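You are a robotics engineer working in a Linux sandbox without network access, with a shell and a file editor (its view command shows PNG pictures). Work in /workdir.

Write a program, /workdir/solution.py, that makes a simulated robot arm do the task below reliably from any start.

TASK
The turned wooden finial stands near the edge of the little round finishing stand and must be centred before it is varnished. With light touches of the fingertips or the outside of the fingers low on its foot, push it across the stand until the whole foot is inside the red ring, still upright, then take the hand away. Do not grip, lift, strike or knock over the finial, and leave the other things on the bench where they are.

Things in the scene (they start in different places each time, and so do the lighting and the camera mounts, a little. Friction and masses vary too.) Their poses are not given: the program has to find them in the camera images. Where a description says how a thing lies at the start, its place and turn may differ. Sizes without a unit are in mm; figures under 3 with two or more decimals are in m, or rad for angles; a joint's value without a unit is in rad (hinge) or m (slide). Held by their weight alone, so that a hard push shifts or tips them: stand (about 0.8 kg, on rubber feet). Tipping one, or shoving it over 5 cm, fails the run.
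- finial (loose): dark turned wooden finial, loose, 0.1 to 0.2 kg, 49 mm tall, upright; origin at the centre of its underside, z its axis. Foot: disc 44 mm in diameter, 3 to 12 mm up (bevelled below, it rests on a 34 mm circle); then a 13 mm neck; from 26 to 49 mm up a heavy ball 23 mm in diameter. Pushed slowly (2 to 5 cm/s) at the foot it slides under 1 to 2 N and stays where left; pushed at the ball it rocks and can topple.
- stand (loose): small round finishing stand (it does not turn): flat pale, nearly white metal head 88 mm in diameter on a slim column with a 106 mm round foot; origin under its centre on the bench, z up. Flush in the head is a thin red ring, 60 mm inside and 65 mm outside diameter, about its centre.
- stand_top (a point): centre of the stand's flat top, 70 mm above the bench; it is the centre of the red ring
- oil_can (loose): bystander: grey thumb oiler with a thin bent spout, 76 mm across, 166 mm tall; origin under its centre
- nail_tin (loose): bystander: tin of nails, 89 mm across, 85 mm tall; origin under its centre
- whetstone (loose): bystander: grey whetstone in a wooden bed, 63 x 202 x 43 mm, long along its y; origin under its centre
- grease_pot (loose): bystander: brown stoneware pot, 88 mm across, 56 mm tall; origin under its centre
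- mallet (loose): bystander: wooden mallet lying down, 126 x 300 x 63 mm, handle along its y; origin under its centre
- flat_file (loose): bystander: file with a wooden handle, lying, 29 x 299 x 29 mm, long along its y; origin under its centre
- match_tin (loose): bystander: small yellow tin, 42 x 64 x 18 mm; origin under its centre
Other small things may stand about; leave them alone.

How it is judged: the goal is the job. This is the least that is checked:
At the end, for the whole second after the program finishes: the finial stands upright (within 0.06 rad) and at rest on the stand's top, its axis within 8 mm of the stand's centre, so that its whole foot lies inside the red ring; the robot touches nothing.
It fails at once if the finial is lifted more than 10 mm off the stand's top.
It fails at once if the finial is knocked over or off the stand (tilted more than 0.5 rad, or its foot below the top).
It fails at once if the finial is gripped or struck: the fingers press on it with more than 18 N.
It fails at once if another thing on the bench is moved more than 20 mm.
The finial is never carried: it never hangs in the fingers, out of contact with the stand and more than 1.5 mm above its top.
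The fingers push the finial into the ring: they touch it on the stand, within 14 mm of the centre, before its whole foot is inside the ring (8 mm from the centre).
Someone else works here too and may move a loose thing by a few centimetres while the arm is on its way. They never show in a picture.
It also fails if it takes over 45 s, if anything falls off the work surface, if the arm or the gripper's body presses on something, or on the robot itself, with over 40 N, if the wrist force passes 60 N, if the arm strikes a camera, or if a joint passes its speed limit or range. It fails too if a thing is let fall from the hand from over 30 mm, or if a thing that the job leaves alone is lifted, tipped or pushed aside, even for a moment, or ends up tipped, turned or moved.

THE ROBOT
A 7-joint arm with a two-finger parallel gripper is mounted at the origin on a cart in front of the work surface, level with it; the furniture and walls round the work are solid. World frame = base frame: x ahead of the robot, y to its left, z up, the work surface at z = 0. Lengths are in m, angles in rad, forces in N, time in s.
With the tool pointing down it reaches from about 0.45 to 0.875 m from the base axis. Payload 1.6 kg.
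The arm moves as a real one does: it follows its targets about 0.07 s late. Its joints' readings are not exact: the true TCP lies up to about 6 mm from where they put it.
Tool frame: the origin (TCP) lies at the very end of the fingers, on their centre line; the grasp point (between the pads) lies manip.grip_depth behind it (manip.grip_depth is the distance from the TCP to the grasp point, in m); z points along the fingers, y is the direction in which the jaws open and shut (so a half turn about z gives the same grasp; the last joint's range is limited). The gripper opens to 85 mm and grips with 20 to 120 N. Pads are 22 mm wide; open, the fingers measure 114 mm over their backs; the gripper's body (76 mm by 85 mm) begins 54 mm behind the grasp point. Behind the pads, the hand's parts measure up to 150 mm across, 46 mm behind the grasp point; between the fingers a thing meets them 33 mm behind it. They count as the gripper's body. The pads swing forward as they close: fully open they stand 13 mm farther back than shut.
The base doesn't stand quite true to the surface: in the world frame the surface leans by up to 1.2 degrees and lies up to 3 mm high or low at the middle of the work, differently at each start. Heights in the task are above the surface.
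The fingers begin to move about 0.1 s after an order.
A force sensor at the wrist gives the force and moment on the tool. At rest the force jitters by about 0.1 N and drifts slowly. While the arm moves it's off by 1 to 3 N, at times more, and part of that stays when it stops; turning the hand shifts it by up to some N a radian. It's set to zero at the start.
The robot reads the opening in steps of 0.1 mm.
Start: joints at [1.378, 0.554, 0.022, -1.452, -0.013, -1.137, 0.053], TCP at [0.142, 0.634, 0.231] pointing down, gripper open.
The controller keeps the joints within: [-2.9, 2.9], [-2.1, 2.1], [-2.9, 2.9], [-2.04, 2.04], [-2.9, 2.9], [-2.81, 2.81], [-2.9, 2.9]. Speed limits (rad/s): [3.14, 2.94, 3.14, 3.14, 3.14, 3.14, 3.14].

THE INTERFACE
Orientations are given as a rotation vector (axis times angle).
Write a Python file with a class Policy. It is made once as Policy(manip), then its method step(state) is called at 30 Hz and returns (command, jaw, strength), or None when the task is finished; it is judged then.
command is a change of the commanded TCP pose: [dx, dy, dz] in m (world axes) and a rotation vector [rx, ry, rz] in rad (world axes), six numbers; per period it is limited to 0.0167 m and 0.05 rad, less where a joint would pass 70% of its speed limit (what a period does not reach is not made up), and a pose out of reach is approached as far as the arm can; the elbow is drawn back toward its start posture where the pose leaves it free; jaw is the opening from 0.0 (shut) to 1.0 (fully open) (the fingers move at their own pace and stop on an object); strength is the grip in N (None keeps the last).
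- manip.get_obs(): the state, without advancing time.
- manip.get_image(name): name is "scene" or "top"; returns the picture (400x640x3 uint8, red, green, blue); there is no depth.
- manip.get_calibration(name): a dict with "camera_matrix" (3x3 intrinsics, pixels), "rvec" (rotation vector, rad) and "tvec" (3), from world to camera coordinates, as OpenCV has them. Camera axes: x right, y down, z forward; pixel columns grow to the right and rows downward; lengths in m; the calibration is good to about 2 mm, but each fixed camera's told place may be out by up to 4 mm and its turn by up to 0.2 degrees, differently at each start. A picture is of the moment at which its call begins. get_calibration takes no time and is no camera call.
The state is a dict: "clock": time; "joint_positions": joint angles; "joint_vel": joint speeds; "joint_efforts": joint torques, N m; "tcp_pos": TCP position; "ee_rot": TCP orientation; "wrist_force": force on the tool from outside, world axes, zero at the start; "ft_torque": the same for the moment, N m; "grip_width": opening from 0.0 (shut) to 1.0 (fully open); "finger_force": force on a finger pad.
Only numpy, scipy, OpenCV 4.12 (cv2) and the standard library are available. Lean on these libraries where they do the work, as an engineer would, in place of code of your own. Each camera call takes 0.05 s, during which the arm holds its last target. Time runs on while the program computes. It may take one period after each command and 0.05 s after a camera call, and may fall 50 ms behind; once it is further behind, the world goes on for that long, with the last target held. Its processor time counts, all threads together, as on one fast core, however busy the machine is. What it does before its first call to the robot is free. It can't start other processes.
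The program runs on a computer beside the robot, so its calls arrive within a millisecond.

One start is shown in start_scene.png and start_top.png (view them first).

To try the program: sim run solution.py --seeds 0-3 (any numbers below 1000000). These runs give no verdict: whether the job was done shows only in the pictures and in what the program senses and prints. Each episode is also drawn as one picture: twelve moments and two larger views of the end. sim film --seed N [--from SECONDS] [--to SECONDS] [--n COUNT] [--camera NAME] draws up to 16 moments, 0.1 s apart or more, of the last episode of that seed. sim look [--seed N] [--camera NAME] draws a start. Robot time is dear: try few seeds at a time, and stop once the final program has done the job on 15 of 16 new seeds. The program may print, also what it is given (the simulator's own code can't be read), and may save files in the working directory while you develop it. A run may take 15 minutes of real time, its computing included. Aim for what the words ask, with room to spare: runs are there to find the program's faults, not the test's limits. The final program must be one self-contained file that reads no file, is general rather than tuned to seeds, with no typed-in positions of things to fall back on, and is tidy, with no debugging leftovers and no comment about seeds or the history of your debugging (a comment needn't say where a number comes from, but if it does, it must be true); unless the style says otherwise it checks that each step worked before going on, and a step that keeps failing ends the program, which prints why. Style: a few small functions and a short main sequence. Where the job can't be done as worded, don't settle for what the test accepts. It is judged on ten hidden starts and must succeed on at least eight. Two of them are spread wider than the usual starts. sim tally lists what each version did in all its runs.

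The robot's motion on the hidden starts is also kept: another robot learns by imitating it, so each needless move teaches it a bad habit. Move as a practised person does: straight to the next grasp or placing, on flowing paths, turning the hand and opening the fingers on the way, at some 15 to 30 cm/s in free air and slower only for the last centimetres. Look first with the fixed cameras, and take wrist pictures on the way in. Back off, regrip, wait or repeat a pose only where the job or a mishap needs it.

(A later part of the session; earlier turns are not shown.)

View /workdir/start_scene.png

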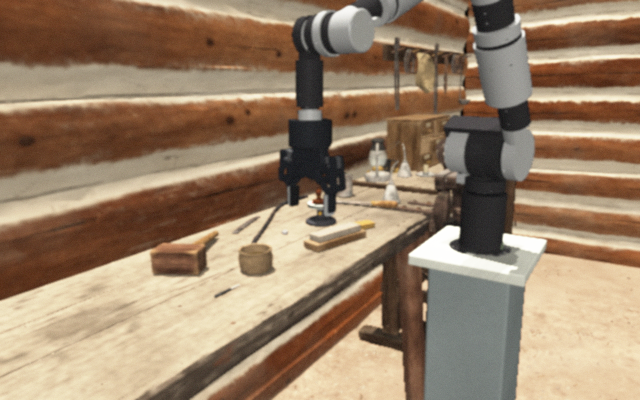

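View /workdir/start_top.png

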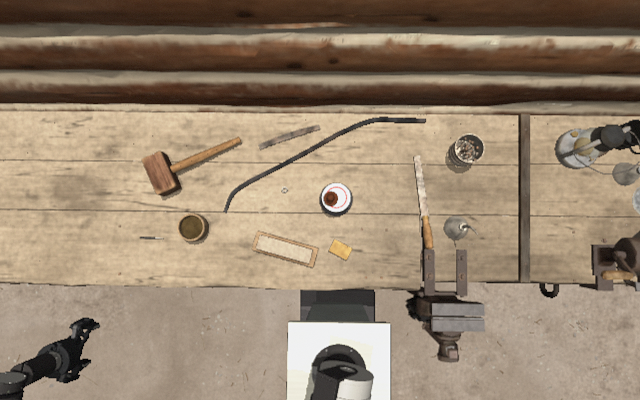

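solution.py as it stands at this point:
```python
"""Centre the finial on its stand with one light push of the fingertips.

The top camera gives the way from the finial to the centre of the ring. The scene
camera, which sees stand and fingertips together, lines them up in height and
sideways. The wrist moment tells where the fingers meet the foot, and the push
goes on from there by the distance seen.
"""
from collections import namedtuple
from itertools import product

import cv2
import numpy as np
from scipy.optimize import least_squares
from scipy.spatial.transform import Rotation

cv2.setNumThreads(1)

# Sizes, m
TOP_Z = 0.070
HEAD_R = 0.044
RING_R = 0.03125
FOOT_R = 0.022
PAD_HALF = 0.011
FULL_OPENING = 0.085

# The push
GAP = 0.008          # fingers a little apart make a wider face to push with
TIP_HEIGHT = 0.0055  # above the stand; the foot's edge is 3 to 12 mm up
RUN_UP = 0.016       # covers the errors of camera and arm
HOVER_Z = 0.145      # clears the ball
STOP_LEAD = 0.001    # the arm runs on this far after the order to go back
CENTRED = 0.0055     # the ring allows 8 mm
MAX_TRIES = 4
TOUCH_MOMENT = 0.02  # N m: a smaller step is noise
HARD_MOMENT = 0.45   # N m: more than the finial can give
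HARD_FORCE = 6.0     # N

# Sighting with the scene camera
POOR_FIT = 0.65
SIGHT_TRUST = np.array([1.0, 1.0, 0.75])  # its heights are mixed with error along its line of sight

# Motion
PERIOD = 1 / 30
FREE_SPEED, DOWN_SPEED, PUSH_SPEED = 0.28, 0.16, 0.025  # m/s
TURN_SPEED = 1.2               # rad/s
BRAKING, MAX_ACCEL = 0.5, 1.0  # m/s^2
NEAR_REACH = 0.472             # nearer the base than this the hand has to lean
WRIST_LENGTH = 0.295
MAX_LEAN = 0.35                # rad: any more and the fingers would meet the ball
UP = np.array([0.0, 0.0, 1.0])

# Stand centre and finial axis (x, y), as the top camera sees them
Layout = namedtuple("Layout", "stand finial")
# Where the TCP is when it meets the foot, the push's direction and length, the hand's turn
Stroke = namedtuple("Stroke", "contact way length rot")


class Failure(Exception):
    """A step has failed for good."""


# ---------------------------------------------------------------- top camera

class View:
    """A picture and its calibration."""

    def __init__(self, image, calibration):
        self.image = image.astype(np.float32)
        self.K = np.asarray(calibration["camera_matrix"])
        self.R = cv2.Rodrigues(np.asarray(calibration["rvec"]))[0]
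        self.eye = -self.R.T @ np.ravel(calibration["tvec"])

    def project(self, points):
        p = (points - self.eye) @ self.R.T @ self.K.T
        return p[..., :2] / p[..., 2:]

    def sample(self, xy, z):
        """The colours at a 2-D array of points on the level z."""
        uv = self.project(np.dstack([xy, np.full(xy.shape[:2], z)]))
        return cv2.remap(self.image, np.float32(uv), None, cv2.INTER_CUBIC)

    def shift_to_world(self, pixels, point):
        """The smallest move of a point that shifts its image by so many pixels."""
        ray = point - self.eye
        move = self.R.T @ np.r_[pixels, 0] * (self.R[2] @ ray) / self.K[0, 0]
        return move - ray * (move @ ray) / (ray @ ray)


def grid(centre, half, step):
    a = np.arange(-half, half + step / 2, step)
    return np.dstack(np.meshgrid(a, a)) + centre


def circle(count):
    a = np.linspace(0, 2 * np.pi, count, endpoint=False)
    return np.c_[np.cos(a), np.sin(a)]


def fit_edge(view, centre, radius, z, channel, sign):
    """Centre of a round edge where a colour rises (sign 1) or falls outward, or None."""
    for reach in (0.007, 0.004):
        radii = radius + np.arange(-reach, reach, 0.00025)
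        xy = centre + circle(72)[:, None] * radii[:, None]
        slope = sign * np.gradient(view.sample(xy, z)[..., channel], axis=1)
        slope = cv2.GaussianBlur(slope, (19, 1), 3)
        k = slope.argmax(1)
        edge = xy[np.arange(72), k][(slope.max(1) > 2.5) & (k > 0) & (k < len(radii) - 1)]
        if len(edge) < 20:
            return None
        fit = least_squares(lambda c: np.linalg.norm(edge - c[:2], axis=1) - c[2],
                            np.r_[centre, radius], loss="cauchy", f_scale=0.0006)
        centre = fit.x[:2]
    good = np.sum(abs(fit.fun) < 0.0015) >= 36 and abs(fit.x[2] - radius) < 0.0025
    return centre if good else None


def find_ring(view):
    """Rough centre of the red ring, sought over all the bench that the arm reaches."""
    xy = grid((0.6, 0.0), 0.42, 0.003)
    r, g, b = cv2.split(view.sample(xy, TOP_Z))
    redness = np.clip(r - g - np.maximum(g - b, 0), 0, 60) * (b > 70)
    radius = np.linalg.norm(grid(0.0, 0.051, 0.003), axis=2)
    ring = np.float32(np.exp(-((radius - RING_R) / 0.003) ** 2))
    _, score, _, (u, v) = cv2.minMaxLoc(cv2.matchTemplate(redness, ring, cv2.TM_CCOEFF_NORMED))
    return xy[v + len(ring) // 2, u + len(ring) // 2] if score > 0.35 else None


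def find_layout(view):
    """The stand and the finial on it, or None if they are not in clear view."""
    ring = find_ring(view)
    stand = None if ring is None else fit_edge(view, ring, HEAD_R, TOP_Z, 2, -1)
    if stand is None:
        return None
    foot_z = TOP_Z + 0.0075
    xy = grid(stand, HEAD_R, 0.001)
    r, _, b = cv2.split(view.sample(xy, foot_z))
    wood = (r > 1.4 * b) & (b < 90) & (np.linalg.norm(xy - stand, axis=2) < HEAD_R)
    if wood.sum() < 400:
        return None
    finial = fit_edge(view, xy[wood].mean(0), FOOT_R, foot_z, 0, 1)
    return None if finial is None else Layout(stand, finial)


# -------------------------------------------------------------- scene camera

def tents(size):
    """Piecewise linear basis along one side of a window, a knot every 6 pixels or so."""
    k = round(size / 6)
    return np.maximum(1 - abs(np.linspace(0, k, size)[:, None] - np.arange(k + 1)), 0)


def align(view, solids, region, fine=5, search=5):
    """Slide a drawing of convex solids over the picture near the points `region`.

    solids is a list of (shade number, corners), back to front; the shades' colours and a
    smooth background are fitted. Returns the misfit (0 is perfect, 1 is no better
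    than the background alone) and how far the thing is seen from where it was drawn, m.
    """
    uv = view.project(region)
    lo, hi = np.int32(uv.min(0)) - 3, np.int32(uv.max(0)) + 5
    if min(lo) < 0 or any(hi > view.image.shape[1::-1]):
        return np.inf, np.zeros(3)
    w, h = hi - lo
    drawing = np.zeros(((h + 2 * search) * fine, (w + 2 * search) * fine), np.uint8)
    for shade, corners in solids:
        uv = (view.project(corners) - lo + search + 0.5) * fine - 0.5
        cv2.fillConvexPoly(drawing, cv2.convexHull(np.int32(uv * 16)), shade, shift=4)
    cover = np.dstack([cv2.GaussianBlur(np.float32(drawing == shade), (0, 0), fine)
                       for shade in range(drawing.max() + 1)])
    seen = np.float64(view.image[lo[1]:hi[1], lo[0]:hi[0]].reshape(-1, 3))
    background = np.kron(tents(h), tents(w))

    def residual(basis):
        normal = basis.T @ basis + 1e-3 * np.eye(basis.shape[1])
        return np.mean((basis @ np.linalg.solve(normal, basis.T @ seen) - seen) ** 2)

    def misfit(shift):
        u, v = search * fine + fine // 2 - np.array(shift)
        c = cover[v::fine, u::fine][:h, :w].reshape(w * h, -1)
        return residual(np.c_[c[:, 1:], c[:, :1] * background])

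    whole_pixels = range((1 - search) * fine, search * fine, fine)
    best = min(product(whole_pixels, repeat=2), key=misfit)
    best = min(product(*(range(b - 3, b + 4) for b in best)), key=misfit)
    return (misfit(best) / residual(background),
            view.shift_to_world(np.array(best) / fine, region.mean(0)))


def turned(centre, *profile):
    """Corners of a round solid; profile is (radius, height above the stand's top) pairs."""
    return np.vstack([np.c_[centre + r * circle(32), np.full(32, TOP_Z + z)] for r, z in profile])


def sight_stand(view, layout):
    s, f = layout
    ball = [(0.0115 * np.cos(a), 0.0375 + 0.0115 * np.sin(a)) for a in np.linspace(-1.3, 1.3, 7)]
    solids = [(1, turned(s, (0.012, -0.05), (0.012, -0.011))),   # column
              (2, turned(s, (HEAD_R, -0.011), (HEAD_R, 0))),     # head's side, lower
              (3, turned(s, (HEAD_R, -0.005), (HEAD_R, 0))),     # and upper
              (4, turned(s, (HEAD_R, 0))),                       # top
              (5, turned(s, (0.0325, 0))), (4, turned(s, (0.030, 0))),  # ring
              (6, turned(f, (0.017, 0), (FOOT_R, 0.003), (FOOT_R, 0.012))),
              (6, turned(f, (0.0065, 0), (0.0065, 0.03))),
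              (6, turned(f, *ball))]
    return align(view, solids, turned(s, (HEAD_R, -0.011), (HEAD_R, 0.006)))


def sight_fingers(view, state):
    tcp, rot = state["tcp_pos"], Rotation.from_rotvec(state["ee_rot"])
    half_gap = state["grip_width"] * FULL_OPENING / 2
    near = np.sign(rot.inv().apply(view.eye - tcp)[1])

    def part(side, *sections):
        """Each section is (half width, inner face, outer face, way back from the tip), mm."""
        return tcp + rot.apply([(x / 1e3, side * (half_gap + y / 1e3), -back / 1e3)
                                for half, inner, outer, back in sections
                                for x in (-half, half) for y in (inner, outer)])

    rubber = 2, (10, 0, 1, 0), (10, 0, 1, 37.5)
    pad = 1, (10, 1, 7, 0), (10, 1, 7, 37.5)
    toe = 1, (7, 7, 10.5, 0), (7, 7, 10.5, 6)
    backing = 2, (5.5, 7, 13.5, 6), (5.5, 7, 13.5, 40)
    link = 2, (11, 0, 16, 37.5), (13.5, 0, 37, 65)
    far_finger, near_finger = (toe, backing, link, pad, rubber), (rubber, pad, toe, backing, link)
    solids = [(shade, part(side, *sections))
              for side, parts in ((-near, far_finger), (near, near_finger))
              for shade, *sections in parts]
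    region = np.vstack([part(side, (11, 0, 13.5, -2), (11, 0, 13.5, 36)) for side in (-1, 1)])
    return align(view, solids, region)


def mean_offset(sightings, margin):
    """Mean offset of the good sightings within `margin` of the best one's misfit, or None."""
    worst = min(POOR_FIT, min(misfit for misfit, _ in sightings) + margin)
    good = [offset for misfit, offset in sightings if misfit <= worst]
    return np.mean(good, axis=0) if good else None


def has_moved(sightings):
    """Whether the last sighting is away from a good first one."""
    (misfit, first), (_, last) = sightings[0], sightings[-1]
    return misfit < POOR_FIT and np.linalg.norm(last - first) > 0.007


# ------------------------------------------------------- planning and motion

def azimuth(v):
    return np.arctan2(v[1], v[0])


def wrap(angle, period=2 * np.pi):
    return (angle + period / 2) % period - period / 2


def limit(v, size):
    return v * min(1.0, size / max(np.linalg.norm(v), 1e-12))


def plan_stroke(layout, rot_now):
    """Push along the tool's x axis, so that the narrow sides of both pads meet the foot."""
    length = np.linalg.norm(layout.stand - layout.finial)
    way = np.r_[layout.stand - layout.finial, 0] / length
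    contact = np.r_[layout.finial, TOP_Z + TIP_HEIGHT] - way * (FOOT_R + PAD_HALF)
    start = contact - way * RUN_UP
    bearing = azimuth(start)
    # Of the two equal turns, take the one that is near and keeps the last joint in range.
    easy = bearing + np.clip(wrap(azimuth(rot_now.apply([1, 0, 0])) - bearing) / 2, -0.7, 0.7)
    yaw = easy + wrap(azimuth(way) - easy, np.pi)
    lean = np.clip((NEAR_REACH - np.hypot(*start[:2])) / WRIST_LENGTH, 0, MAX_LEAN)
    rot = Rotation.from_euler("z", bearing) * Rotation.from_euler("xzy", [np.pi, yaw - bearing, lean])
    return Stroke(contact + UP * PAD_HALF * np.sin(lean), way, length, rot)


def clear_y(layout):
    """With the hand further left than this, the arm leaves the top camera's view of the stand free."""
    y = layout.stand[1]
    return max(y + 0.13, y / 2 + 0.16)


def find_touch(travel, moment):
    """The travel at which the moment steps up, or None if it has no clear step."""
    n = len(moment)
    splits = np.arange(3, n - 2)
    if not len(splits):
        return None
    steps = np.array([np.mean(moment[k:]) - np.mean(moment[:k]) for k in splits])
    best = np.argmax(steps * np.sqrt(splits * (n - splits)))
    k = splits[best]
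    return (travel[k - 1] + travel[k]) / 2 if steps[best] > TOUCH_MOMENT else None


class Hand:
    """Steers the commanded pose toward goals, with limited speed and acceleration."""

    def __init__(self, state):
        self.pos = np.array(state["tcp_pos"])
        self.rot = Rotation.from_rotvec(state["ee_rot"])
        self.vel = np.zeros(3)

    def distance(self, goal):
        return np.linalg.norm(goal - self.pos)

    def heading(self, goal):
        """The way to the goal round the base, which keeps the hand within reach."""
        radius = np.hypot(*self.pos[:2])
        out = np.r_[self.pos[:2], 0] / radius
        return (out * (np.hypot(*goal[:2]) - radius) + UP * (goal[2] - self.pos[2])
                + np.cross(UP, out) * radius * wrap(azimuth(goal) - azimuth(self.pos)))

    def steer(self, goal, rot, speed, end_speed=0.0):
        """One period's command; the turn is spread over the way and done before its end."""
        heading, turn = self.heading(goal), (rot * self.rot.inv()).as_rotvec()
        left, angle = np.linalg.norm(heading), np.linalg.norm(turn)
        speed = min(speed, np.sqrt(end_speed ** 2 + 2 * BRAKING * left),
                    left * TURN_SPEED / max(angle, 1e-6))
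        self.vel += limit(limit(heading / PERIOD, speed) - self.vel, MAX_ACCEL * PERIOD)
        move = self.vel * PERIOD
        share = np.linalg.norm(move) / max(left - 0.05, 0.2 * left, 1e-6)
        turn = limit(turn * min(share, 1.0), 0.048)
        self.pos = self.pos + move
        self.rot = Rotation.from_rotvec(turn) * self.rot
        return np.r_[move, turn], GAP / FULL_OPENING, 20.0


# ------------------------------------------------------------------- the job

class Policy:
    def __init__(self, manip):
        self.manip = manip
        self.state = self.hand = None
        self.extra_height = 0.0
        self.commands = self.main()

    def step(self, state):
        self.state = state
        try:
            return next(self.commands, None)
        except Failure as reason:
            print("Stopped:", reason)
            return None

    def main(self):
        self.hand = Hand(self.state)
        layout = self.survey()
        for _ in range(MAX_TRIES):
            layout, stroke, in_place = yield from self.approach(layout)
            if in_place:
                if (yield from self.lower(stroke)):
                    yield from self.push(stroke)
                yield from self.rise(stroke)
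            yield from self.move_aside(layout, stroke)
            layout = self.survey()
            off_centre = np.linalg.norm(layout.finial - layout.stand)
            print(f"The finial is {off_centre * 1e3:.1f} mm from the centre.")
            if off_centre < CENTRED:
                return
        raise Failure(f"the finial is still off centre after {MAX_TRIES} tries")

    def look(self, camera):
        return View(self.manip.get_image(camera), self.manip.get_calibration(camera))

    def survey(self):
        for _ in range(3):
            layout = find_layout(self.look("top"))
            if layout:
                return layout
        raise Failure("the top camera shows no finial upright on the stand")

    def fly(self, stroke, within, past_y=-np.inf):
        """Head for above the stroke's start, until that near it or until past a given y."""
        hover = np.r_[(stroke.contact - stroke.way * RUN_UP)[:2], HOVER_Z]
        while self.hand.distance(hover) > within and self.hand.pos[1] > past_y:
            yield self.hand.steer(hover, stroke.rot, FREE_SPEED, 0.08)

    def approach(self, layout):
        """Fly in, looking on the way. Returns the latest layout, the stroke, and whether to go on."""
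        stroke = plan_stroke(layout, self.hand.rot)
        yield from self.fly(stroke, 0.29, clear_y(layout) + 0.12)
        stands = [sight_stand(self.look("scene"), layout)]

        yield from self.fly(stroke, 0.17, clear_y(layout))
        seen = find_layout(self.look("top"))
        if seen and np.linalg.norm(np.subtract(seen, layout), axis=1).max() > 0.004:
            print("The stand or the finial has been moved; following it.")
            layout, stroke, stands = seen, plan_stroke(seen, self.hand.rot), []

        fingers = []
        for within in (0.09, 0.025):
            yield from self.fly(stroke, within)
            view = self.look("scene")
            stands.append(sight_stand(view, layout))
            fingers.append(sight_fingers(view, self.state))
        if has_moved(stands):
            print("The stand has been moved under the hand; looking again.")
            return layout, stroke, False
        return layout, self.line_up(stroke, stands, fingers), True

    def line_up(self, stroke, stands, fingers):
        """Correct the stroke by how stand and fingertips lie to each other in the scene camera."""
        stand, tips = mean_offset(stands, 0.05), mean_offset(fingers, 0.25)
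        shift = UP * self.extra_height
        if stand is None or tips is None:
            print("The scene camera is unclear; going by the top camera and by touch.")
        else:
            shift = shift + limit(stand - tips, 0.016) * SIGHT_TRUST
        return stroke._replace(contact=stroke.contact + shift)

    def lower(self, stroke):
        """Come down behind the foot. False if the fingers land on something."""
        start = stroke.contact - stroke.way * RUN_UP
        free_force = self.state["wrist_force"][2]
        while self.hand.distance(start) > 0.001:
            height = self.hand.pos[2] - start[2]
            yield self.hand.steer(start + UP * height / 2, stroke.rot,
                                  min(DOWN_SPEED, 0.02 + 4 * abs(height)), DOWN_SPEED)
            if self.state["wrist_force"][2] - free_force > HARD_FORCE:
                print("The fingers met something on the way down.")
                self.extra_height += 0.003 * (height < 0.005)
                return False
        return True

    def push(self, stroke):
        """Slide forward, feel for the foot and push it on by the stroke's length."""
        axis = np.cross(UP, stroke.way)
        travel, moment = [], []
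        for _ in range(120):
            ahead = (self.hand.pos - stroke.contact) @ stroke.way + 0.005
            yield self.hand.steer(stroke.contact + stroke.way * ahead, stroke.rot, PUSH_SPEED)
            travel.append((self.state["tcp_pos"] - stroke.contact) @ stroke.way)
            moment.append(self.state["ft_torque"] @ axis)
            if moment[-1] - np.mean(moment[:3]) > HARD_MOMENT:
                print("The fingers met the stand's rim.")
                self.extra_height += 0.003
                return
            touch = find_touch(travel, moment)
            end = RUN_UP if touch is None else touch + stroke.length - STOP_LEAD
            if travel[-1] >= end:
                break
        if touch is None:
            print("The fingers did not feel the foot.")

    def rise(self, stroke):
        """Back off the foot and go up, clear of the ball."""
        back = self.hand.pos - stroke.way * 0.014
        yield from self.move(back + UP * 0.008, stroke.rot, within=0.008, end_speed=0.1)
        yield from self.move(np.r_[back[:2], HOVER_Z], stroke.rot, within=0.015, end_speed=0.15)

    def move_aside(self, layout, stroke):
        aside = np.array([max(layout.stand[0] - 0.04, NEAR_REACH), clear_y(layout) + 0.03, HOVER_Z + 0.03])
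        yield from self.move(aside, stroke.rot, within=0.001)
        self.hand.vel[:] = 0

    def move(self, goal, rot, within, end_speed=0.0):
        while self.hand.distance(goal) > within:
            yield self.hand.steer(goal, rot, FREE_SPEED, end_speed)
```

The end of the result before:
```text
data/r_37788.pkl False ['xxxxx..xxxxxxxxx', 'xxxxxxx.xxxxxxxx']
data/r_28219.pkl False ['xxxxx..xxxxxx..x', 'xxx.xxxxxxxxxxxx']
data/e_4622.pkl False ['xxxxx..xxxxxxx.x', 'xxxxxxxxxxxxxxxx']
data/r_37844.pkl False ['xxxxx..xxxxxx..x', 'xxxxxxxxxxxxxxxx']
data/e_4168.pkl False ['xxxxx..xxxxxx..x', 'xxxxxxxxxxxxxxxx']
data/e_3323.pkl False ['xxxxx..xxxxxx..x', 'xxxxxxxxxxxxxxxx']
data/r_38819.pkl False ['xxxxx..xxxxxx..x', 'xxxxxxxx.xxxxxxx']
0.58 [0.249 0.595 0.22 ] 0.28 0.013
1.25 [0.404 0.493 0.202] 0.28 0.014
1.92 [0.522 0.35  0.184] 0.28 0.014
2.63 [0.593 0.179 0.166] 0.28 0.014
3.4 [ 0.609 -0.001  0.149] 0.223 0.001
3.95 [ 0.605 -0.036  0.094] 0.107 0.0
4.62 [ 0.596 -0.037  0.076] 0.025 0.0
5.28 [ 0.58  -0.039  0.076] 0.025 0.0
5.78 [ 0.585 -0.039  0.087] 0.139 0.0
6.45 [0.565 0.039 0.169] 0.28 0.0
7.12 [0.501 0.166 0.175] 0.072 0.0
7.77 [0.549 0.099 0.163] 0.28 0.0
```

```bash
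cd /workdir; cat solution.py tail.py > dev.py; for s in 47 32 49 9 20 28; do sim run dev.py --seeds $s | grep -v -e drawn -e '^1 run' -e printed; done
```

```text
seed 47: ran (11.8 s)
  peaks (forces smoothed over 0.04 s; joint_speed as a share of its limit): {'wrist_N': 6.07, 'joint_speed': 0.16}
    id 59506 contact [0.409 0.048 0.078] way 29 len 19.5 shift [-8.6 -5.9  0.4]
       [(0.16, 2.5), (0.37, 3.1), (0.51, 1.2)]
       [(0.54, 1.9), (0.66, 3.2)]
    mid top True
    touch 2.0 moment [6, -26, 19, 27, 15, -2, 1, 10, 1, 4, -2, 4, -5, 2, -4, 12, 8, 4, 2, 7, -6, -1, -7, 77, 81, 64, 75, 66, 73, 70, 68, 62, 61, 65, 59, 49, 59, 69, 63, 57, 59, 52, 47, 49, 51, 49]
    END t 6.6 along 0.4 side 1.6 stand moved [0.1 0.1]
    The finial is 1.6 mm from the centre.
    TRUE tip height 7.0 (planned 6.6) top 72.1
seed 32: ran (14.13 s)
  peaks (forces smoothed over 0.04 s; joint_speed as a share of its limit): {'wrist_N': 9.61, 'joint_speed': 0.2}
    id 27988 contact [ 0.388 -0.224  0.076] way 92 len 17.4 shift [-9.6 -6.3  3.7]
       [(0.27, 6.3), (0.27, 6.4), (0.32, 6.3)]
       [(0.45, 1.4), (0.65, 2.1)]
    mid top True
    touch -2.0 moment [4, 5, -9, -8, -7, -13, -7, -4, -8, -7, -7, -13, -4, -12, -14, -12, -15, -9, 65, 70, 52, 44, 44, 47, 46, 42, 41, 44, 47, 43, 40, 49, 52, 47, 38, 40, 44, 42, 47]
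    END t 8.2 along 0.1 side 0.8 stand moved [0.  0.2]
    The finial is 0.8 mm from the centre.
    TRUE tip height 8.5 (planned 8.0) top 71.8
seed 49: ran (12.83 s)
  peaks (forces smoothed over 0.04 s; joint_speed as a share of its limit): {'wrist_N': 6.36, 'joint_speed': 0.14}
    id 27487 contact [ 0.694 -0.051  0.076] way -161 len 20.4 shift [-4.8 -4.5  0.8]
       [(0.16, -0.6), (0.15, -0.6), (0.16, -0.6)]
       [(0.14, -2.3), (0.18, -1.0)]
    mid top True
    touch 0.4 moment [-1, 3, -2, -4, -21, -27, -17, -15, -15, -18, -14, -13, -10, -15, -17, -22, -11, -20, -15, -10, 17, 48, 63, 68, 61, 66, 66, 61, 67, 69, 63, 60, 57, 56, 66, 64, 60, 63, 58, 58, 57, 64, 55, 59, 57]
    END t 7.7 along 0.5 side 0.9 stand moved [-0. -0.]
    The finial is 1.1 mm from the centre.
    TRUE tip height 5.4 (planned 5.4) top 70.9
seed 9: ran (12.93 s)
  peaks (forces smoothed over 0.04 s; joint_speed as a share of its limit): {'wrist_N': 8.17, 'joint_speed': 0.14}
    id 41357 contact [ 0.629 -0.114  0.076] way -57 len 20.2 shift [-8.6 -5.5 -0.7]
       [(0.13, -3.0), (0.13, -3.0), (0.13, -3.0)]
       [(0.26, -1.4), (0.23, -2.9)]
    mid top True
    touch 0.2 moment [-7, 14, -6, 9, -1, -14, -22, -19, -23, -15, -16, -14, -10, -25, -14, -19, -16, -21, -24, -15, -15, 56, 27, 49, 53, 51, 39, 39, 45, 45, 52, 47, 42, 35, 39, 44, 39, 34, 38, 42, 29, 40, 41, 44, 42]
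    END t 7.7 along -0.1 side -0.1 stand moved [ 0.1 -0.2]
    The finial is 0.2 mm from the centre.
    TRUE tip height 5.3 (planned 4.9) top 69.9
seed 20: ran (11.6 s)
  peaks (forces smoothed over 0.04 s; joint_speed as a share of its limit): {'wrist_N': 8.19, 'joint_speed': 0.18}
    id 20517 contact [0.495 0.035 0.076] way 166 len 19.0 shift [ 0.  -0.  -0.7]
       [(0.28, 3.2), (0.28, 3.2), (0.28, 3.2)]
       [(0.23, 3.7), (0.24, 4.5)]
    mid top True
    touch 2.9 moment [0, 3, -2, -1, -14, -6, -6, -4, -3, -11, -9, -2, -4, -3, -11, -8, -5, -4, -9, -5, -5, -5, -5, -8, 36, 51, 56, 63, 61, 59, 52, 56, 52, 47, 50, 45, 42, 59, 55, 50, 57, 54, 55, 53, 54, 51, 46]
    END t 6.8 along 0.5 side 0.4 stand moved [-0.2  0. ]
    The finial is 0.6 mm from the centre.
    TRUE tip height 3.9 (planned 3.5) top 71.3
seed 28: ran (10.87 s)
  peaks (forces smoothed over 0.04 s; joint_speed as a share of its limit): {'wrist_N': 5.2, 'joint_speed': 0.16}
    id 25105 contact [0.427 0.116 0.077] way 0 len 17.2 shift [-5.1 -3.9  2. ]
       [(0.23, -2.6), (0.23, -2.6), (0.24, -3.2)]
       [(0.64, -5.6), (0.45, -5.2)]
    mid top True
    touch 2.9 moment [0, -28, 28, 7, -3, -16, -10, -12, -13, -9, -2, -8, -1, 0, 0, -10, -9, -9, -10, -4, 0, -3, 0, -2, 69, 94, 103, 93, 87, 83, 87, 87, 83, 90, 88, 98, 105, 93, 92, 97, 115, 117, 129, 124]
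    END t 6.2 along 0.7 side -0.0 stand moved [0. 0.]
    The finial is 0.7 mm from the centre.
    TRUE tip height 4.4 (planned 4.4) top 74.7
```

```bash
cd /workdir; python3 - <<'E'
s=open('solution.py').read()
def rep(a,b):
    global s
    assert a in s,a
    s=s.replace(a,b)
rep("POOR_FIT = 0.65","POOR_FIT = 0.75")
rep('''    return (misfit(best) / residual(background),
''','''    at_limit = np.abs(best).max() >= whole_pixels[-1] + 3
    return (np.inf if at_limit else misfit(best) / residual(background),
''')
rep('''    lean = np.clip((NEAR_REACH - np.hypot(*start[:2])) / WRIST_LENGTH, 0, MAX_LEAN)
''','''    too_near = NEAR_REACH - np.hypot(*start[:2])
    if too_near > MAX_LEAN * WRIST_LENGTH + RUN_UP:
        raise Failure("the finial is too near the base for the fingers to get behind it")
    lean = np.clip(too_near / WRIST_LENGTH, 0, MAX_LEAN)
''')
open('solution.py','w').write(s)
E
mk(){ cat solution.py tail.py > fault.py; echo "TOUCH=False" >> fault.py; cat >> fault.py; sim run fault.py --seeds $1 | grep -v -e '^1 run' -e printed; }
echo MID; mk 12 <<'E'
_f=find_layout;N=[0]
def find_layout(v):
    l=_f(v);N[0]+=1
    return Layout(l.stand+[.02,-.025],l.stand+[.02,-.025]+(l.finial-l.stand)[::-1]) if N[0]==1 else l
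E
echo LATE; mk 13 <<'E'
_f=find_layout;_s=sight_stand;N=[0,0];D=np.array([.025,.015])
def find_layout(v):
    l=_f(v);N[0]+=1
    return Layout(l.stand+D,l.finial+D) if N[0]<=3 and l else l
def sight_stand(v,l):
    N[1]+=1
    return _s(v,Layout(l.stand-D,l.finial-D) if N[1]==1 else l)
E
echo SHORT; mk 14 <<'E'
_p=plan_stroke;N=[0]
def plan_stroke(l,r):
    k=_p(l,r);N[0]+=1
    return k._replace(length=k.length-.007) if N[0]==1 else k
E
echo LOW; mk 15 <<'E'
TIP_HEIGHT=-.002
E
echo LEAN; mk 28 <<'E'
NEAR_REACH=.52
E
```

```text
MID
seed 12: ran (8.67 s)
  peaks (forces smoothed over 0.04 s; joint_speed as a share of its limit): {'wrist_N': 2.59, 'joint_speed': 0.17}
    The stand or the finial has been moved; following it.
    id 10896 contact [ 0.575 -0.072  0.076] way 134 len 17.4 shift [-4.8 -4.2  2.5]
       [(0.23, 6.1), (0.21, 6.1)]
       [(0.37, 2.7), (0.53, 2.8)]
    mid top True
    touch -1.2 moment [-7, 8, 0, -13, -8, -9, 2, -10, -14, -13, -12, -11, -28, -12, -14, -28, -24, -19, -14, 111, 56, 42, 37, 33, 35, 35, 37, 38, 39, 32, 35, 26, 29, 29, 40, 34, 26, 23, 28, 24]
    END t 7.3 along 0.7 side 0.3 stand moved [-0.  0.]
    The finial is 0.7 mm from the centre.
seed 12 drawn, picture: /workdir/pics/film_19_12.png
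LATE
seed 13: ran (10.78 s)
  peaks (forces smoothed over 0.04 s; joint_speed as a share of its limit): {'wrist_N': 2.48, 'joint_speed': 0.21}
    The stand has been moved under the hand; looking again.
    mid top True
    END t 4.5 along -18.1 side 0.1 stand moved [-25. -15.]
    The finial is 18.1 mm from the centre.
    id 47455 contact [0.602 0.071 0.076] way 120 len 18.1 shift [-4.4 -3.9  0.7]
       [(0.13, 3.9), (0.18, 3.2), (0.24, 2.6)]
       [(0.2, 3.1), (0.25, 2.6)]
    mid top True
    touch 0.4 moment [-17, 7, 10, -4, -9, -16, -11, -20, -17, -20, -14, -11, -13, -13, -15, -9, -9, -10, -21, -13, -22, 50, 68, 70, 71, 61, 66, 59, 58, 71, 70, 66, 63, 62, 70, 77, 73, 63, 73, 76, 66, 73, 69]
    END t 9.4 along 1.6 side -0.7 stand moved [-0.  0.]
    The finial is 1.7 mm from the centre.
seed 13 drawn, picture: /workdir/pics/film_20_13.png
SHORT
seed 14: ran (13.4 s, 0.05 s of it while the program computed)
  peaks (forces smoothed over 0.04 s; joint_speed as a share of its limit): {'wrist_N': 2.26, 'joint_speed': 0.16}
    id 47066 contact [ 0.565 -0.115  0.076] way 87 len 9.6 shift [-5.4 -4.1  1.5]
       [(0.12, 1.4), (0.12, 2.1), (0.19, 4.2)]
       [(0.38, -0.6), (0.49, 0.1)]
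    mid top True
    touch -3.8 moment [0, -16, 16, 8, 7, -3, -12, -1, -2, -9, -16, -9, -11, -5, -8, -5, 110, 17, 73, 78, 67, 69, 62, 63, 61, 62, 70]
    END t 7.3 along -6.8 side 0.5 stand moved [-0. -0.]
    The finial is 6.9 mm from the centre.
    id 47066 contact [ 0.563 -0.105  0.076] way 83 len 6.9 shift [-5.3 -4.1  2.1]
       [(0.14, 2.1), (0.14, 2.1), (0.35, 2.1)]
       [(0.45, 0.1), (0.54, -1.3)]
    mid top True
    touch -2.8 moment [0, -16, 17, 8, 7, -3, -12, -1, -3, -9, -16, -8, -10, -5, -9, -5, 108, 17, 72, 78, 66, 68, 61, 62, 61, 61, 70, 3, -19, 16, 7, 0, -6, 0, 0, -9, -12, -11, -16, -11, -12, -9, -6, -10, 42, 62, 71, 72, 69, 80, 68, 61]
    END t 12.0 along 1.4 side 1.0 stand moved [0. 0.]
    The finial is 1.7 mm from the centre.
seed 14 drawn, picture: /workdir/pics/film_21_14.png
LOW
seed 15: ran (12.02 s)
  peaks (forces smoothed over 0.04 s; joint_speed as a share of its limit): {'wrist_N': 3.41, 'joint_speed': 0.16}
    id 41608 contact [0.622 0.073 0.068] way 172 len 18.2 shift [-4.9 -3.6  0.2]
       [(0.24, -2.7), (0.24, -2.7), (0.24, -2.7)]
       [(0.39, -2.5), (0.26, -3.3)]
    mid top True
    The fingers met the stand's rim.
    touch -4.1 moment [-3, 9, -6, -13, -30, -25, -25, -22, -18, -12, -18, -17, -14, -23, -14, 95, 352, 369, 374, 462]
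    END t 6.2 along -14.4 side -0.1 stand moved [0. 0.]
    The finial is 14.4 mm from the centre.
    id 41608 contact [0.619 0.074 0.068] way 173 len 14.4 shift [-4.3 -3.2  3.7]
       [(0.24, -2.0), (0.24, -2.0), (0.24, -2.0)]
       [(0.24, -3.2), (0.25, -2.6)]
    mid top True
    touch -7.8 moment [-3, 9, -6, -13, -30, -25, -25, -21, -18, -12, -18, -17, -14, -23, -14, 95, 352, 369, 374, 462, -5, 6, 10, -10, -24, -19, -18, -31, -23, -25, -25, -33, -27, -19, -30, -28, -27, 33, 32, 36, 44, 44, 40, 46, 40, 37, 41, 40, 55, 50, 45, 46, 44, 47]
    END t 10.7 along 0.6 side -0.5 stand moved [-0.  0.]
    The finial is 0.8 mm from the centre.
seed 15 drawn, picture: /workdir/pics/film_22_15.png
LEAN
seed 28: ran (7.53 s)
  peaks (forces smoothed over 0.04 s; joint_speed as a share of its limit): {'wrist_N': 2.39, 'joint_speed': 0.19}
    id 25105 contact [0.427 0.116 0.079] way 0 len 17.2 shift [-5.4 -4.3  2.6]
       [(0.23, -2.6), (0.22, -2.6), (0.25, -3.2)]
       [(0.56, -6.1), (0.38, -6.4)]
    mid top True
    touch 2.2 moment [0, -20, 21, 2, -3, -13, -8, -9, -10, -5, 0, -8, -1, 2, 2, -7, -6, -7, -7, -2, 1, -1, 0, 78, 52, 72, 94, 84, 78, 75, 79, 78, 75, 82, 80, 91, 99, 86, 84, 89, 107, 109, 121]
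    END t 6.2 along 0.4 side 0.0 stand moved [-0. -0.]
    The finial is 0.4 mm from the centre.
seed 28 drawn, picture: /workdir/pics/film_23_28.png
```

```bash
cd /workdir; sed -i 's/^HARD_MOMENT = 0.45   # N m: more than the finial can give/HARD_MOMENT = 0.25   # N m: more than it takes to slide the finial/; s/if moment\[-1\] - np.mean(moment\[:3\]) > HARD_MOMENT/if min(moment[-2:]) - np.mean(moment[:3]) > HARD_MOMENT/' solution.py; sed -n '1,60p;225,500p' solution.py; sim run solution.py --seeds 1000-1007
```

```text
"""Centre the finial on its stand with one light push of the fingertips.

The top camera gives the way from the finial to the centre of the ring. The scene
camera, which sees stand and fingertips together, lines them up in height and
sideways. The wrist moment tells where the fingers meet the foot, and the push
goes on from there by the distance seen.
"""
from collections import namedtuple
from itertools import product

import cv2
import numpy as np
from scipy.optimize import least_squares
from scipy.spatial.transform import Rotation

cv2.setNumThreads(1)

# Sizes, m
TOP_Z = 0.070
HEAD_R = 0.044
RING_R = 0.03125
FOOT_R = 0.022
PAD_HALF = 0.011
FULL_OPENING = 0.085

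# The push
GAP = 0.008          # fingers a little apart make a wider face to push with
TIP_HEIGHT = 0.0055  # above the stand; the foot's edge is 3 to 12 mm up
RUN_UP = 0.016       # covers the errors of camera and arm
HOVER_Z = 0.145      # clears the ball
STOP_LEAD = 0.001    # the arm runs on this far after the order to go back
CENTRED = 0.0055     # the ring allows 8 mm
MAX_TRIES = 4
TOUCH_MOMENT = 0.02  # N m: a smaller step is noise
HARD_MOMENT = 0.25   # N m: more than it takes to slide the finial
HARD_FORCE = 6.0     # N

# Sighting with the scene camera
POOR_FIT = 0.75
SIGHT_TRUST = np.array([1.0, 1.0, 0.75])  # its heights are mixed with error along its line of sight

# Motion
PERIOD = 1 / 30
FREE_SPEED, DOWN_SPEED, PUSH_SPEED = 0.28, 0.16, 0.025  # m/s
TURN_SPEED = 1.2               # rad/s
BRAKING, MAX_ACCEL = 0.5, 1.0  # m/s^2
NEAR_REACH = 0.472             # nearer the base than this the hand has to lean
WRIST_LENGTH = 0.295
MAX_LEAN = 0.35                # rad: any more and the fingers would meet the ball
UP = np.array([0.0, 0.0, 1.0])

# Stand centre and finial axis (x, y), as the top camera sees them
Layout = namedtuple("Layout", "stand finial")
# Where the TCP is when it meets the foot, the push's direction and length, the hand's turn
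Stroke = namedtuple("Stroke", "contact way length rot")


class Failure(Exception):
    """A step has failed for good."""

    far_finger, near_finger = (toe, backing, link, pad, rubber), (rubber, pad, toe, backing, link)
    solids = [(shade, part(side, *sections))
              for side, parts in ((-near, far_finger), (near, near_finger))
              for shade, *sections in parts]
    region = np.vstack([part(side, (11, 0, 13.5, -2), (11, 0, 13.5, 36)) for side in (-1, 1)])
    return align(view, solids, region)


def mean_offset(sightings, margin):
    """Mean offset of the good sightings within `margin` of the best one's misfit, or None."""
    worst = min(POOR_FIT, min(misfit for misfit, _ in sightings) + margin)
    good = [offset for misfit, offset in sightings if misfit <= worst]
    return np.mean(good, axis=0) if good else None


def has_moved(sightings):
    """Whether the last sighting is away from a good first one."""
    (misfit, first), (_, last) = sightings[0], sightings[-1]
    return misfit < POOR_FIT and np.linalg.norm(last - first) > 0.007


# ------------------------------------------------------- planning and motion

def azimuth(v):
    return np.arctan2(v[1], v[0])


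def wrap(angle, period=2 * np.pi):
    return (angle + period / 2) % period - period / 2


def limit(v, size):
    return v * min(1.0, size / max(np.linalg.norm(v), 1e-12))


def plan_stroke(layout, rot_now):
    """Push along the tool's x axis, so that the narrow sides of both pads meet the foot."""
    length = np.linalg.norm(layout.stand - layout.finial)
    way = np.r_[layout.stand - layout.finial, 0] / length
    contact = np.r_[layout.finial, TOP_Z + TIP_HEIGHT] - way * (FOOT_R + PAD_HALF)
    start = contact - way * RUN_UP
    bearing = azimuth(start)
    # Of the two equal turns, take the one that is near and keeps the last joint in range.
    easy = bearing + np.clip(wrap(azimuth(rot_now.apply([1, 0, 0])) - bearing) / 2, -0.7, 0.7)
    yaw = easy + wrap(azimuth(way) - easy, np.pi)
    too_near = NEAR_REACH - np.hypot(*start[:2])
    if too_near > MAX_LEAN * WRIST_LENGTH + RUN_UP:
        raise Failure("the finial is too near the base for the fingers to get behind it")
    lean = np.clip(too_near / WRIST_LENGTH, 0, MAX_LEAN)
    rot = Rotation.from_euler("z", bearing) * Rotation.from_euler("xzy", [np.pi, yaw - bearing, lean])
    return Stroke(contact + UP * PAD_HALF * np.sin(lean), way, length, rot)


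def clear_y(layout):
    """With the hand further left than this, the arm leaves the top camera's view of the stand free."""
    y = layout.stand[1]
    return max(y + 0.13, y / 2 + 0.16)


def find_touch(travel, moment):
    """The travel at which the moment steps up, or None if it has no clear step."""
    n = len(moment)
    splits = np.arange(3, n - 2)
    if not len(splits):
        return None
    steps = np.array([np.mean(moment[k:]) - np.mean(moment[:k]) for k in splits])
    best = np.argmax(steps * np.sqrt(splits * (n - splits)))
    k = splits[best]
    return (travel[k - 1] + travel[k]) / 2 if steps[best] > TOUCH_MOMENT else None


class Hand:
    """Steers the commanded pose toward goals, with limited speed and acceleration."""

    def __init__(self, state):
        self.pos = np.array(state["tcp_pos"])
        self.rot = Rotation.from_rotvec(state["ee_rot"])
        self.vel = np.zeros(3)

    def distance(self, goal):
        return np.linalg.norm(goal - self.pos)

    def heading(self, goal):
        """The way to the goal round the base, which keeps the hand within reach."""
        radius = np.hypot(*self.pos[:2])
        out = np.r_[self.pos[:2], 0] / radius
        return (out * (np.hypot(*goal[:2]) - radius) + UP * (goal[2] - self.pos[2])
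                + np.cross(UP, out) * radius * wrap(azimuth(goal) - azimuth(self.pos)))

    def steer(self, goal, rot, speed, end_speed=0.0):
        """One period's command; the turn is spread over the way and done before its end."""
        heading, turn = self.heading(goal), (rot * self.rot.inv()).as_rotvec()
        left, angle = np.linalg.norm(heading), np.linalg.norm(turn)
        speed = min(speed, np.sqrt(end_speed ** 2 + 2 * BRAKING * left),
                    left * TURN_SPEED / max(angle, 1e-6))
        self.vel += limit(limit(heading / PERIOD, speed) - self.vel, MAX_ACCEL * PERIOD)
        move = self.vel * PERIOD
        share = np.linalg.norm(move) / max(left - 0.05, 0.2 * left, 1e-6)
        turn = limit(turn * min(share, 1.0), 0.048)
        self.pos = self.pos + move
        self.rot = Rotation.from_rotvec(turn) * self.rot
        return np.r_[move, turn], GAP / FULL_OPENING, 20.0


# ------------------------------------------------------------------- the job

class Policy:
    def __init__(self, manip):
        self.manip = manip
        self.state = self.hand = None
        self.extra_height = 0.0
        self.commands = self.main()

    def step(self, state):
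        self.state = state
        try:
            return next(self.commands, None)
        except Failure as reason:
            print("Stopped:", reason)
            return None

    def main(self):
        self.hand = Hand(self.state)
        layout = self.survey()
        for _ in range(MAX_TRIES):
            layout, stroke, in_place = yield from self.approach(layout)
            if in_place:
                if (yield from self.lower(stroke)):
                    yield from self.push(stroke)
                yield from self.rise(stroke)
            yield from self.move_aside(layout, stroke)
            layout = self.survey()
            off_centre = np.linalg.norm(layout.finial - layout.stand)
            print(f"The finial is {off_centre * 1e3:.1f} mm from the centre.")
            if off_centre < CENTRED:
                return
        raise Failure(f"the finial is still off centre after {MAX_TRIES} tries")

    def look(self, camera):
        return View(self.manip.get_image(camera), self.manip.get_calibration(camera))

    def survey(self):
        for _ in range(3):
            layout = find_layout(self.look("top"))
            if layout:
                return layout
        raise Failure("the top camera shows no finial upright on the stand")

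    def fly(self, stroke, within, past_y=-np.inf):
        """Head for above the stroke's start, until that near it or until past a given y."""
        hover = np.r_[(stroke.contact - stroke.way * RUN_UP)[:2], HOVER_Z]
        while self.hand.distance(hover) > within and self.hand.pos[1] > past_y:
            yield self.hand.steer(hover, stroke.rot, FREE_SPEED, 0.08)

    def approach(self, layout):
        """Fly in, looking on the way. Returns the latest layout, the stroke, and whether to go on."""
        stroke = plan_stroke(layout, self.hand.rot)
        yield from self.fly(stroke, 0.29, clear_y(layout) + 0.12)
        stands = [sight_stand(self.look("scene"), layout)]

        yield from self.fly(stroke, 0.17, clear_y(layout))
        seen = find_layout(self.look("top"))
        if seen and np.linalg.norm(np.subtract(seen, layout), axis=1).max() > 0.004:
            print("The stand or the finial has been moved; following it.")
            layout, stroke, stands = seen, plan_stroke(seen, self.hand.rot), []

        fingers = []
        for within in (0.09, 0.025):
            yield from self.fly(stroke, within)
            view = self.look("scene")
            stands.append(sight_stand(view, layout))
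            fingers.append(sight_fingers(view, self.state))
        if has_moved(stands):
            print("The stand has been moved under the hand; looking again.")
            return layout, stroke, False
        return layout, self.line_up(stroke, stands, fingers), True

    def line_up(self, stroke, stands, fingers):
        """Correct the stroke by how stand and fingertips lie to each other in the scene camera."""
        stand, tips = mean_offset(stands, 0.05), mean_offset(fingers, 0.25)
        shift = UP * self.extra_height
        if stand is None or tips is None:
            print("The scene camera is unclear; going by the top camera and by touch.")
        else:
            shift = shift + limit(stand - tips, 0.016) * SIGHT_TRUST
        return stroke._replace(contact=stroke.contact + shift)

    def lower(self, stroke):
        """Come down behind the foot. False if the fingers land on something."""
        start = stroke.contact - stroke.way * RUN_UP
        free_force = self.state["wrist_force"][2]
        while self.hand.distance(start) > 0.001:
            height = self.hand.pos[2] - start[2]
            yield self.hand.steer(start + UP * height / 2, stroke.rot,
                                  min(DOWN_SPEED, 0.02 + 4 * abs(height)), DOWN_SPEED)
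            if self.state["wrist_force"][2] - free_force > HARD_FORCE:
                print("The fingers met something on the way down.")
                self.extra_height += 0.003 * (height < 0.005)
                return False
        return True

    def push(self, stroke):
        """Slide forward, feel for the foot and push it on by the stroke's length."""
        axis = np.cross(UP, stroke.way)
        travel, moment = [], []
        for _ in range(120):
            ahead = (self.hand.pos - stroke.contact) @ stroke.way + 0.005
            yield self.hand.steer(stroke.contact + stroke.way * ahead, stroke.rot, PUSH_SPEED)
            travel.append((self.state["tcp_pos"] - stroke.contact) @ stroke.way)
            moment.append(self.state["ft_torque"] @ axis)
            if min(moment[-2:]) - np.mean(moment[:3]) > HARD_MOMENT:
                print("The fingers met the stand's rim.")
                self.extra_height += 0.003
                return
            touch = find_touch(travel, moment)
            end = RUN_UP if touch is None else touch + stroke.length - STOP_LEAD
            if travel[-1] >= end:
                break
        if touch is None:
            print("The fingers did not feel the foot.")

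    def rise(self, stroke):
        """Back off the foot and go up, clear of the ball."""
        back = self.hand.pos - stroke.way * 0.014
        yield from self.move(back + UP * 0.008, stroke.rot, within=0.008, end_speed=0.1)
        yield from self.move(np.r_[back[:2], HOVER_Z], stroke.rot, within=0.015, end_speed=0.15)

    def move_aside(self, layout, stroke):
        aside = np.array([max(layout.stand[0] - 0.04, NEAR_REACH), clear_y(layout) + 0.03, HOVER_Z + 0.03])
        yield from self.move(aside, stroke.rot, within=0.001)
        self.hand.vel[:] = 0

    def move(self, goal, rot, within, end_speed=0.0):
        while self.hand.distance(goal) > within:
            yield self.hand.steer(goal, rot, FREE_SPEED, end_speed)
seed 1000: ran (9.13 s)
  peaks (forces smoothed over 0.04 s; joint_speed as a share of its limit): {'wrist_N': 2.29, 'joint_speed': 0.19}
  printed:
    The finial is 0.2 mm from the centre.
seed 1001: ran (8.43 s)
  peaks (forces smoothed over 0.04 s; joint_speed as a share of its limit): {'wrist_N': 2.29, 'joint_speed': 0.24}
  printed:
    The finial is 1.9 mm from the centre.
seed 1002: ran (8.83 s)
  peaks (forces smoothed over 0.04 s; joint_speed as a share of its limit): {'wrist_N': 2.28, 'joint_speed': 0.14}
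  printed:
    The finial is 2.0 mm from the centre.
seed 1003: ran (8.1 s)
  peaks (forces smoothed over 0.04 s; joint_speed as a share of its limit): {'wrist_N': 2.31, 'joint_speed': 0.18}
  printed:
    The finial is 1.6 mm from the centre.
seed 1004: ran (8.5 s)
  peaks (forces smoothed over 0.04 s; joint_speed as a share of its limit): {'wrist_N': 2.31, 'joint_speed': 0.17}
  printed:
    The finial is 2.1 mm from the centre.
seed 1005: ran (7.73 s)
  peaks (forces smoothed over 0.04 s; joint_speed as a share of its limit): {'wrist_N': 2.33, 'joint_speed': 0.17}
  printed:
    The finial is 2.1 mm from the centre.
seed 1006: ran (8.0 s)
  peaks (forces smoothed over 0.04 s; joint_speed as a share of its limit): {'wrist_N': 2.33, 'joint_speed': 0.24}
  printed:
    The finial is 1.1 mm from the centre.
seed 1007: ran (9.2 s)
  peaks (forces smoothed over 0.04 s; joint_speed as a share of its limit): {'wrist_N': 2.27, 'joint_speed': 0.17}
  printed:
    The finial is 1.7 mm from the centre.
seed 1000 drawn, picture: /workdir/pics/film_31_1000.png
seed 1001 drawn, picture: /workdir/pics/film_31_1001.png
seed 1002 drawn, picture: /workdir/pics/film_31_1002.png
seed 1003 drawn, picture: /workdir/pics/film_31_1003.png
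seed 1004 drawn, picture: /workdir/pics/film_31_1004.png
seed 1005 drawn, picture: /workdir/pics/film_31_1005.png
seed 1006 drawn, picture: /workdir/pics/film_31_1006.png
seed 1007 drawn, picture: /workdir/pics/film_31_1007.png
8 run
```

```bash
cd /workdir; sim run solution.py --seeds 1008-1015 | grep -v -e drawn -e printed; python3 -c "
import cv2,glob,numpy as np
a=[cv2.imread(glob.glob(f'pics/film_*_{s}.png')[-1])[675:] for s in range(1000,1016)]
t=[np.hstack([cv2.resize(x[150:310,250:410],(300,300),interpolation=cv2.INTER_CUBIC),cv2.resize(x[160:280,870:960],(225,300),interpolation=cv2.INTER_CUBIC)]) for x in a]
cv2.imwrite('z.png',np.vstack([np.hstack(t[i:i+4]) for i in range(0,16,4)]))"; sim tally | tail -20
```

View /workdir/z.png

```text
seed 1008: ran (7.37 s)
  peaks (forces smoothed over 0.04 s; joint_speed as a share of its limit): {'wrist_N': 2.37, 'joint_speed': 0.19}
    The finial is 1.0 mm from the centre.
seed 1009: ran (7.67 s)
  peaks (forces smoothed over 0.04 s; joint_speed as a share of its limit): {'wrist_N': 2.3, 'joint_speed': 0.21}
    The finial is 1.0 mm from the centre.
seed 1010: ran (8.9 s)
  peaks (forces smoothed over 0.04 s; joint_speed as a share of its limit): {'wrist_N': 2.29, 'joint_speed': 0.17}
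    The finial is 2.0 mm from the centre.
seed 1011: ran (8.9 s)
  peaks (forces smoothed over 0.04 s; joint_speed as a share of its limit): {'wrist_N': 2.31, 'joint_speed': 0.14}
    The finial is 2.5 mm from the centre.
seed 1012: ran (8.87 s)
  peaks (forces smoothed over 0.04 s; joint_speed as a share of its limit): {'wrist_N': 2.3, 'joint_speed': 0.16}
    The finial is 4.7 mm from the centre.
seed 1013: ran (9.13 s)
  peaks (forces smoothed over 0.04 s; joint_speed as a share of its limit): {'wrist_N': 2.28, 'joint_speed': 0.14}
    The finial is 1.6 mm from the centre.
seed 1014: ran (9.17 s)
  peaks (forces smoothed over 0.04 s; joint_speed as a share of its limit): {'wrist_N': 2.29, 'joint_speed': 0.18}
    The finial is 0.5 mm from the centre.
seed 1015: ran (9.0 s)
  peaks (forces smoothed over 0.04 s; joint_speed as a share of its limit): {'wrist_N': 2.27, 'joint_speed': 0.17}
    The finial is 2.2 mm from the centre.
8 run
version 1, probe.py: 1 runs, on seeds 0; peak wrist force 0 N, highest fall 0 mm, largest shift of a thing to be left alone 0 mm
version 2, exp.py: 3 runs, on seeds 0-2; peak wrist force 16 N, highest fall 0 mm, largest shift of a thing to be left alone 0 mm
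version 3, dev.py: 4 runs, on seeds 3-6; peak wrist force 0 N, highest fall 0 mm, largest shift of a thing to be left alone 0 mm
version 4, dev.py: 4 runs, on seeds 3-5,11; peak wrist force 9 N, highest fall 0 mm, largest shift of a thing to be left alone 0 mm
version 5, dev.py: 6 runs, on seeds 9,20,28,32,47,49; peak wrist force 10 N, highest fall 0 mm, largest shift of a thing to be left alone 0 mm
version 6, fault.py: 1 runs, on seeds 12; peak wrist force 3 N, highest fall 0 mm, largest shift of a thing to be left alone 0 mm
version 7, fault.py: 1 runs, on seeds 13; peak wrist force 2 N, highest fall 0 mm, largest shift of a thing to be left alone 0 mm
version 8, fault.py: 1 runs, on seeds 14; peak wrist force 2 N, highest fall 0 mm, largest shift of a thing to be left alone 0 mm
version 9, fault.py: 1 runs, on seeds 15; peak wrist force 3 N, highest fall 0 mm, largest shift of a thing to be left alone 0 mm
version 10, fault.py: 1 runs, on seeds 28; peak wrist force 2 N, highest fall 0 mm, largest shift of a thing to be left alone 0 mm
version 11, solution.py as it stands: 16 runs, on seeds 1000-1015; peak wrist force 2 N, highest fall 0 mm, largest shift of a thing to be left alone 0 mm
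```

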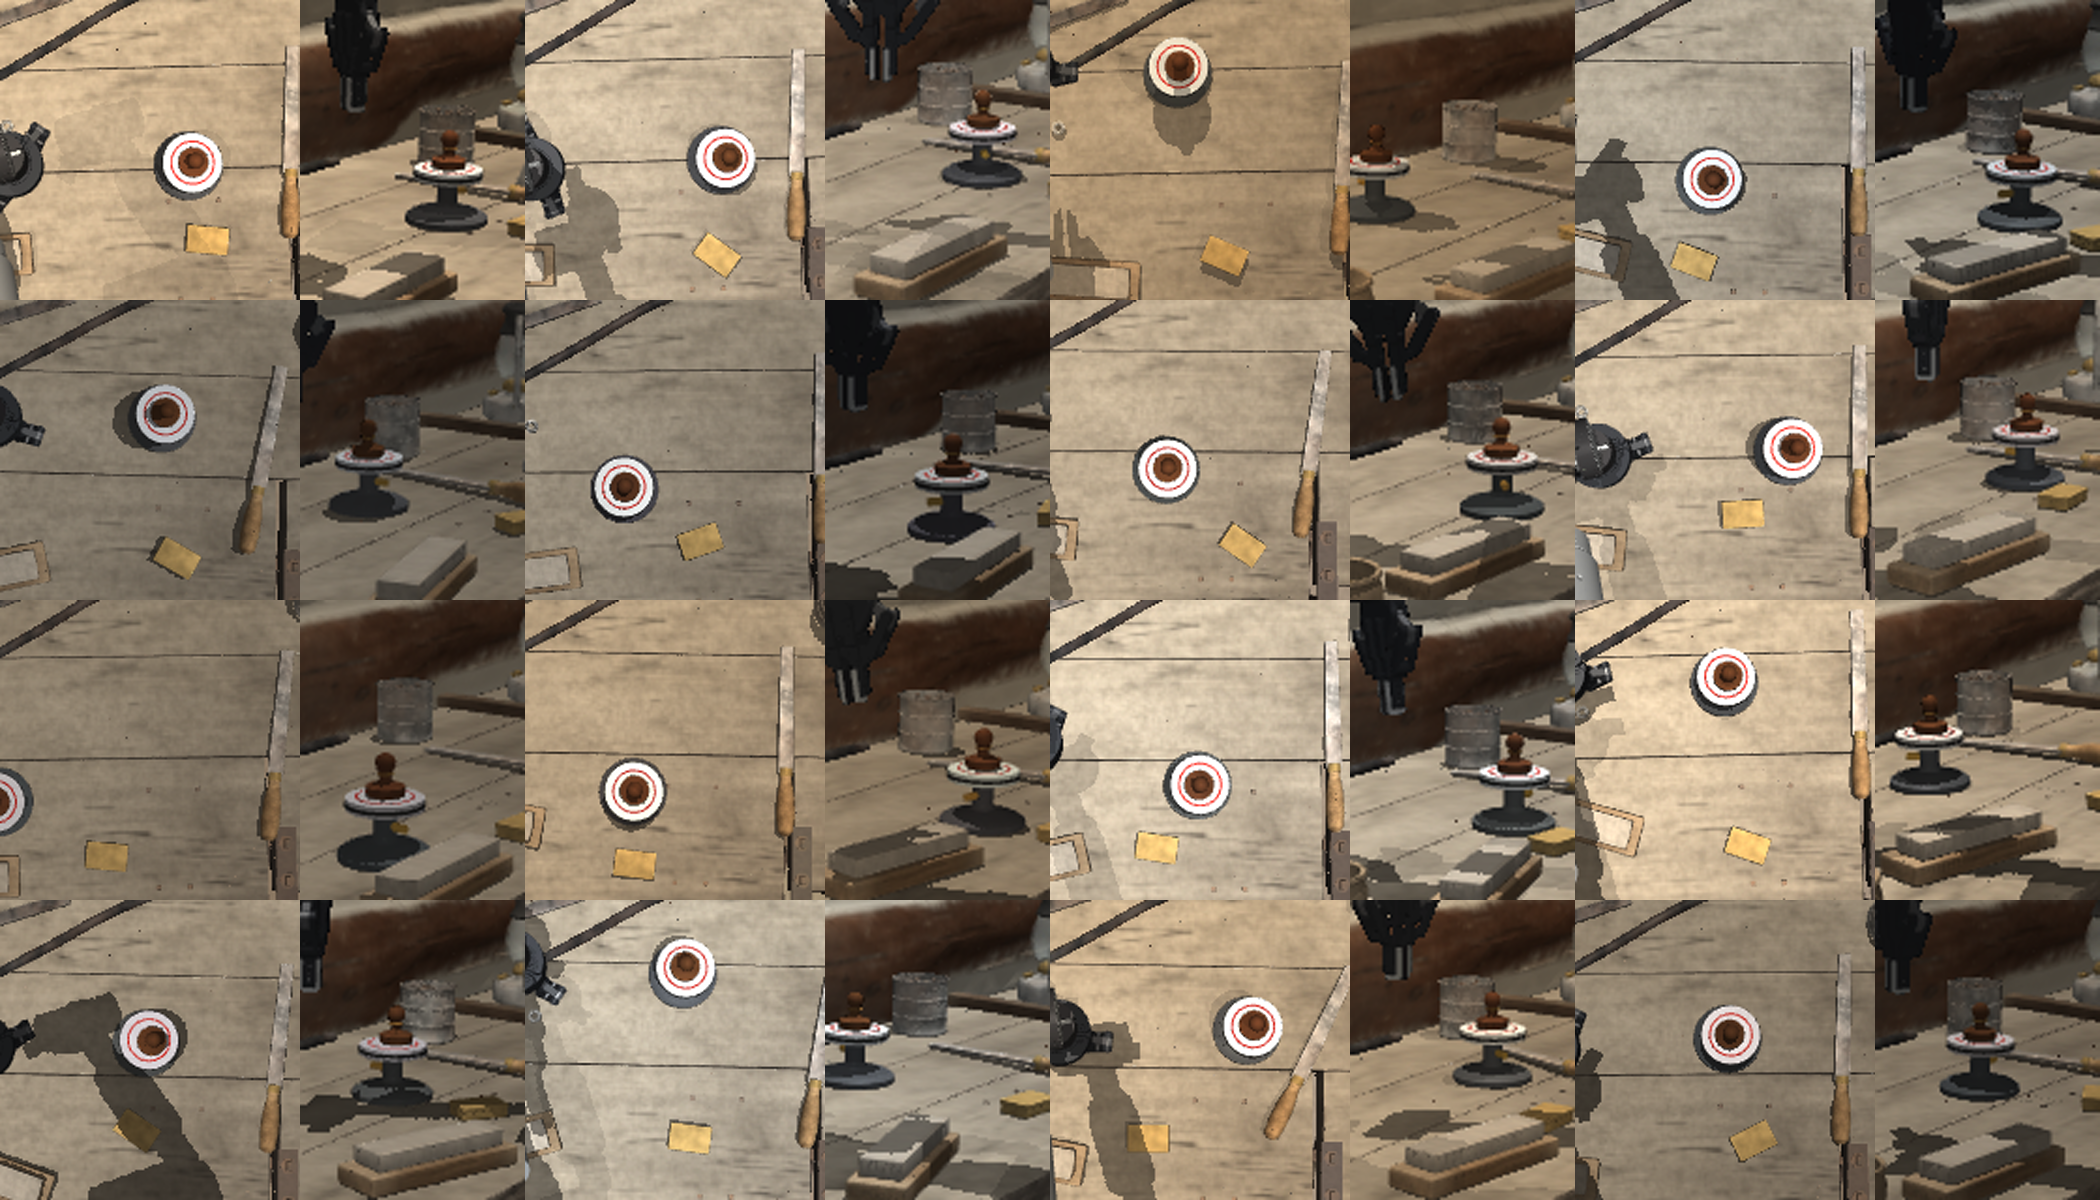

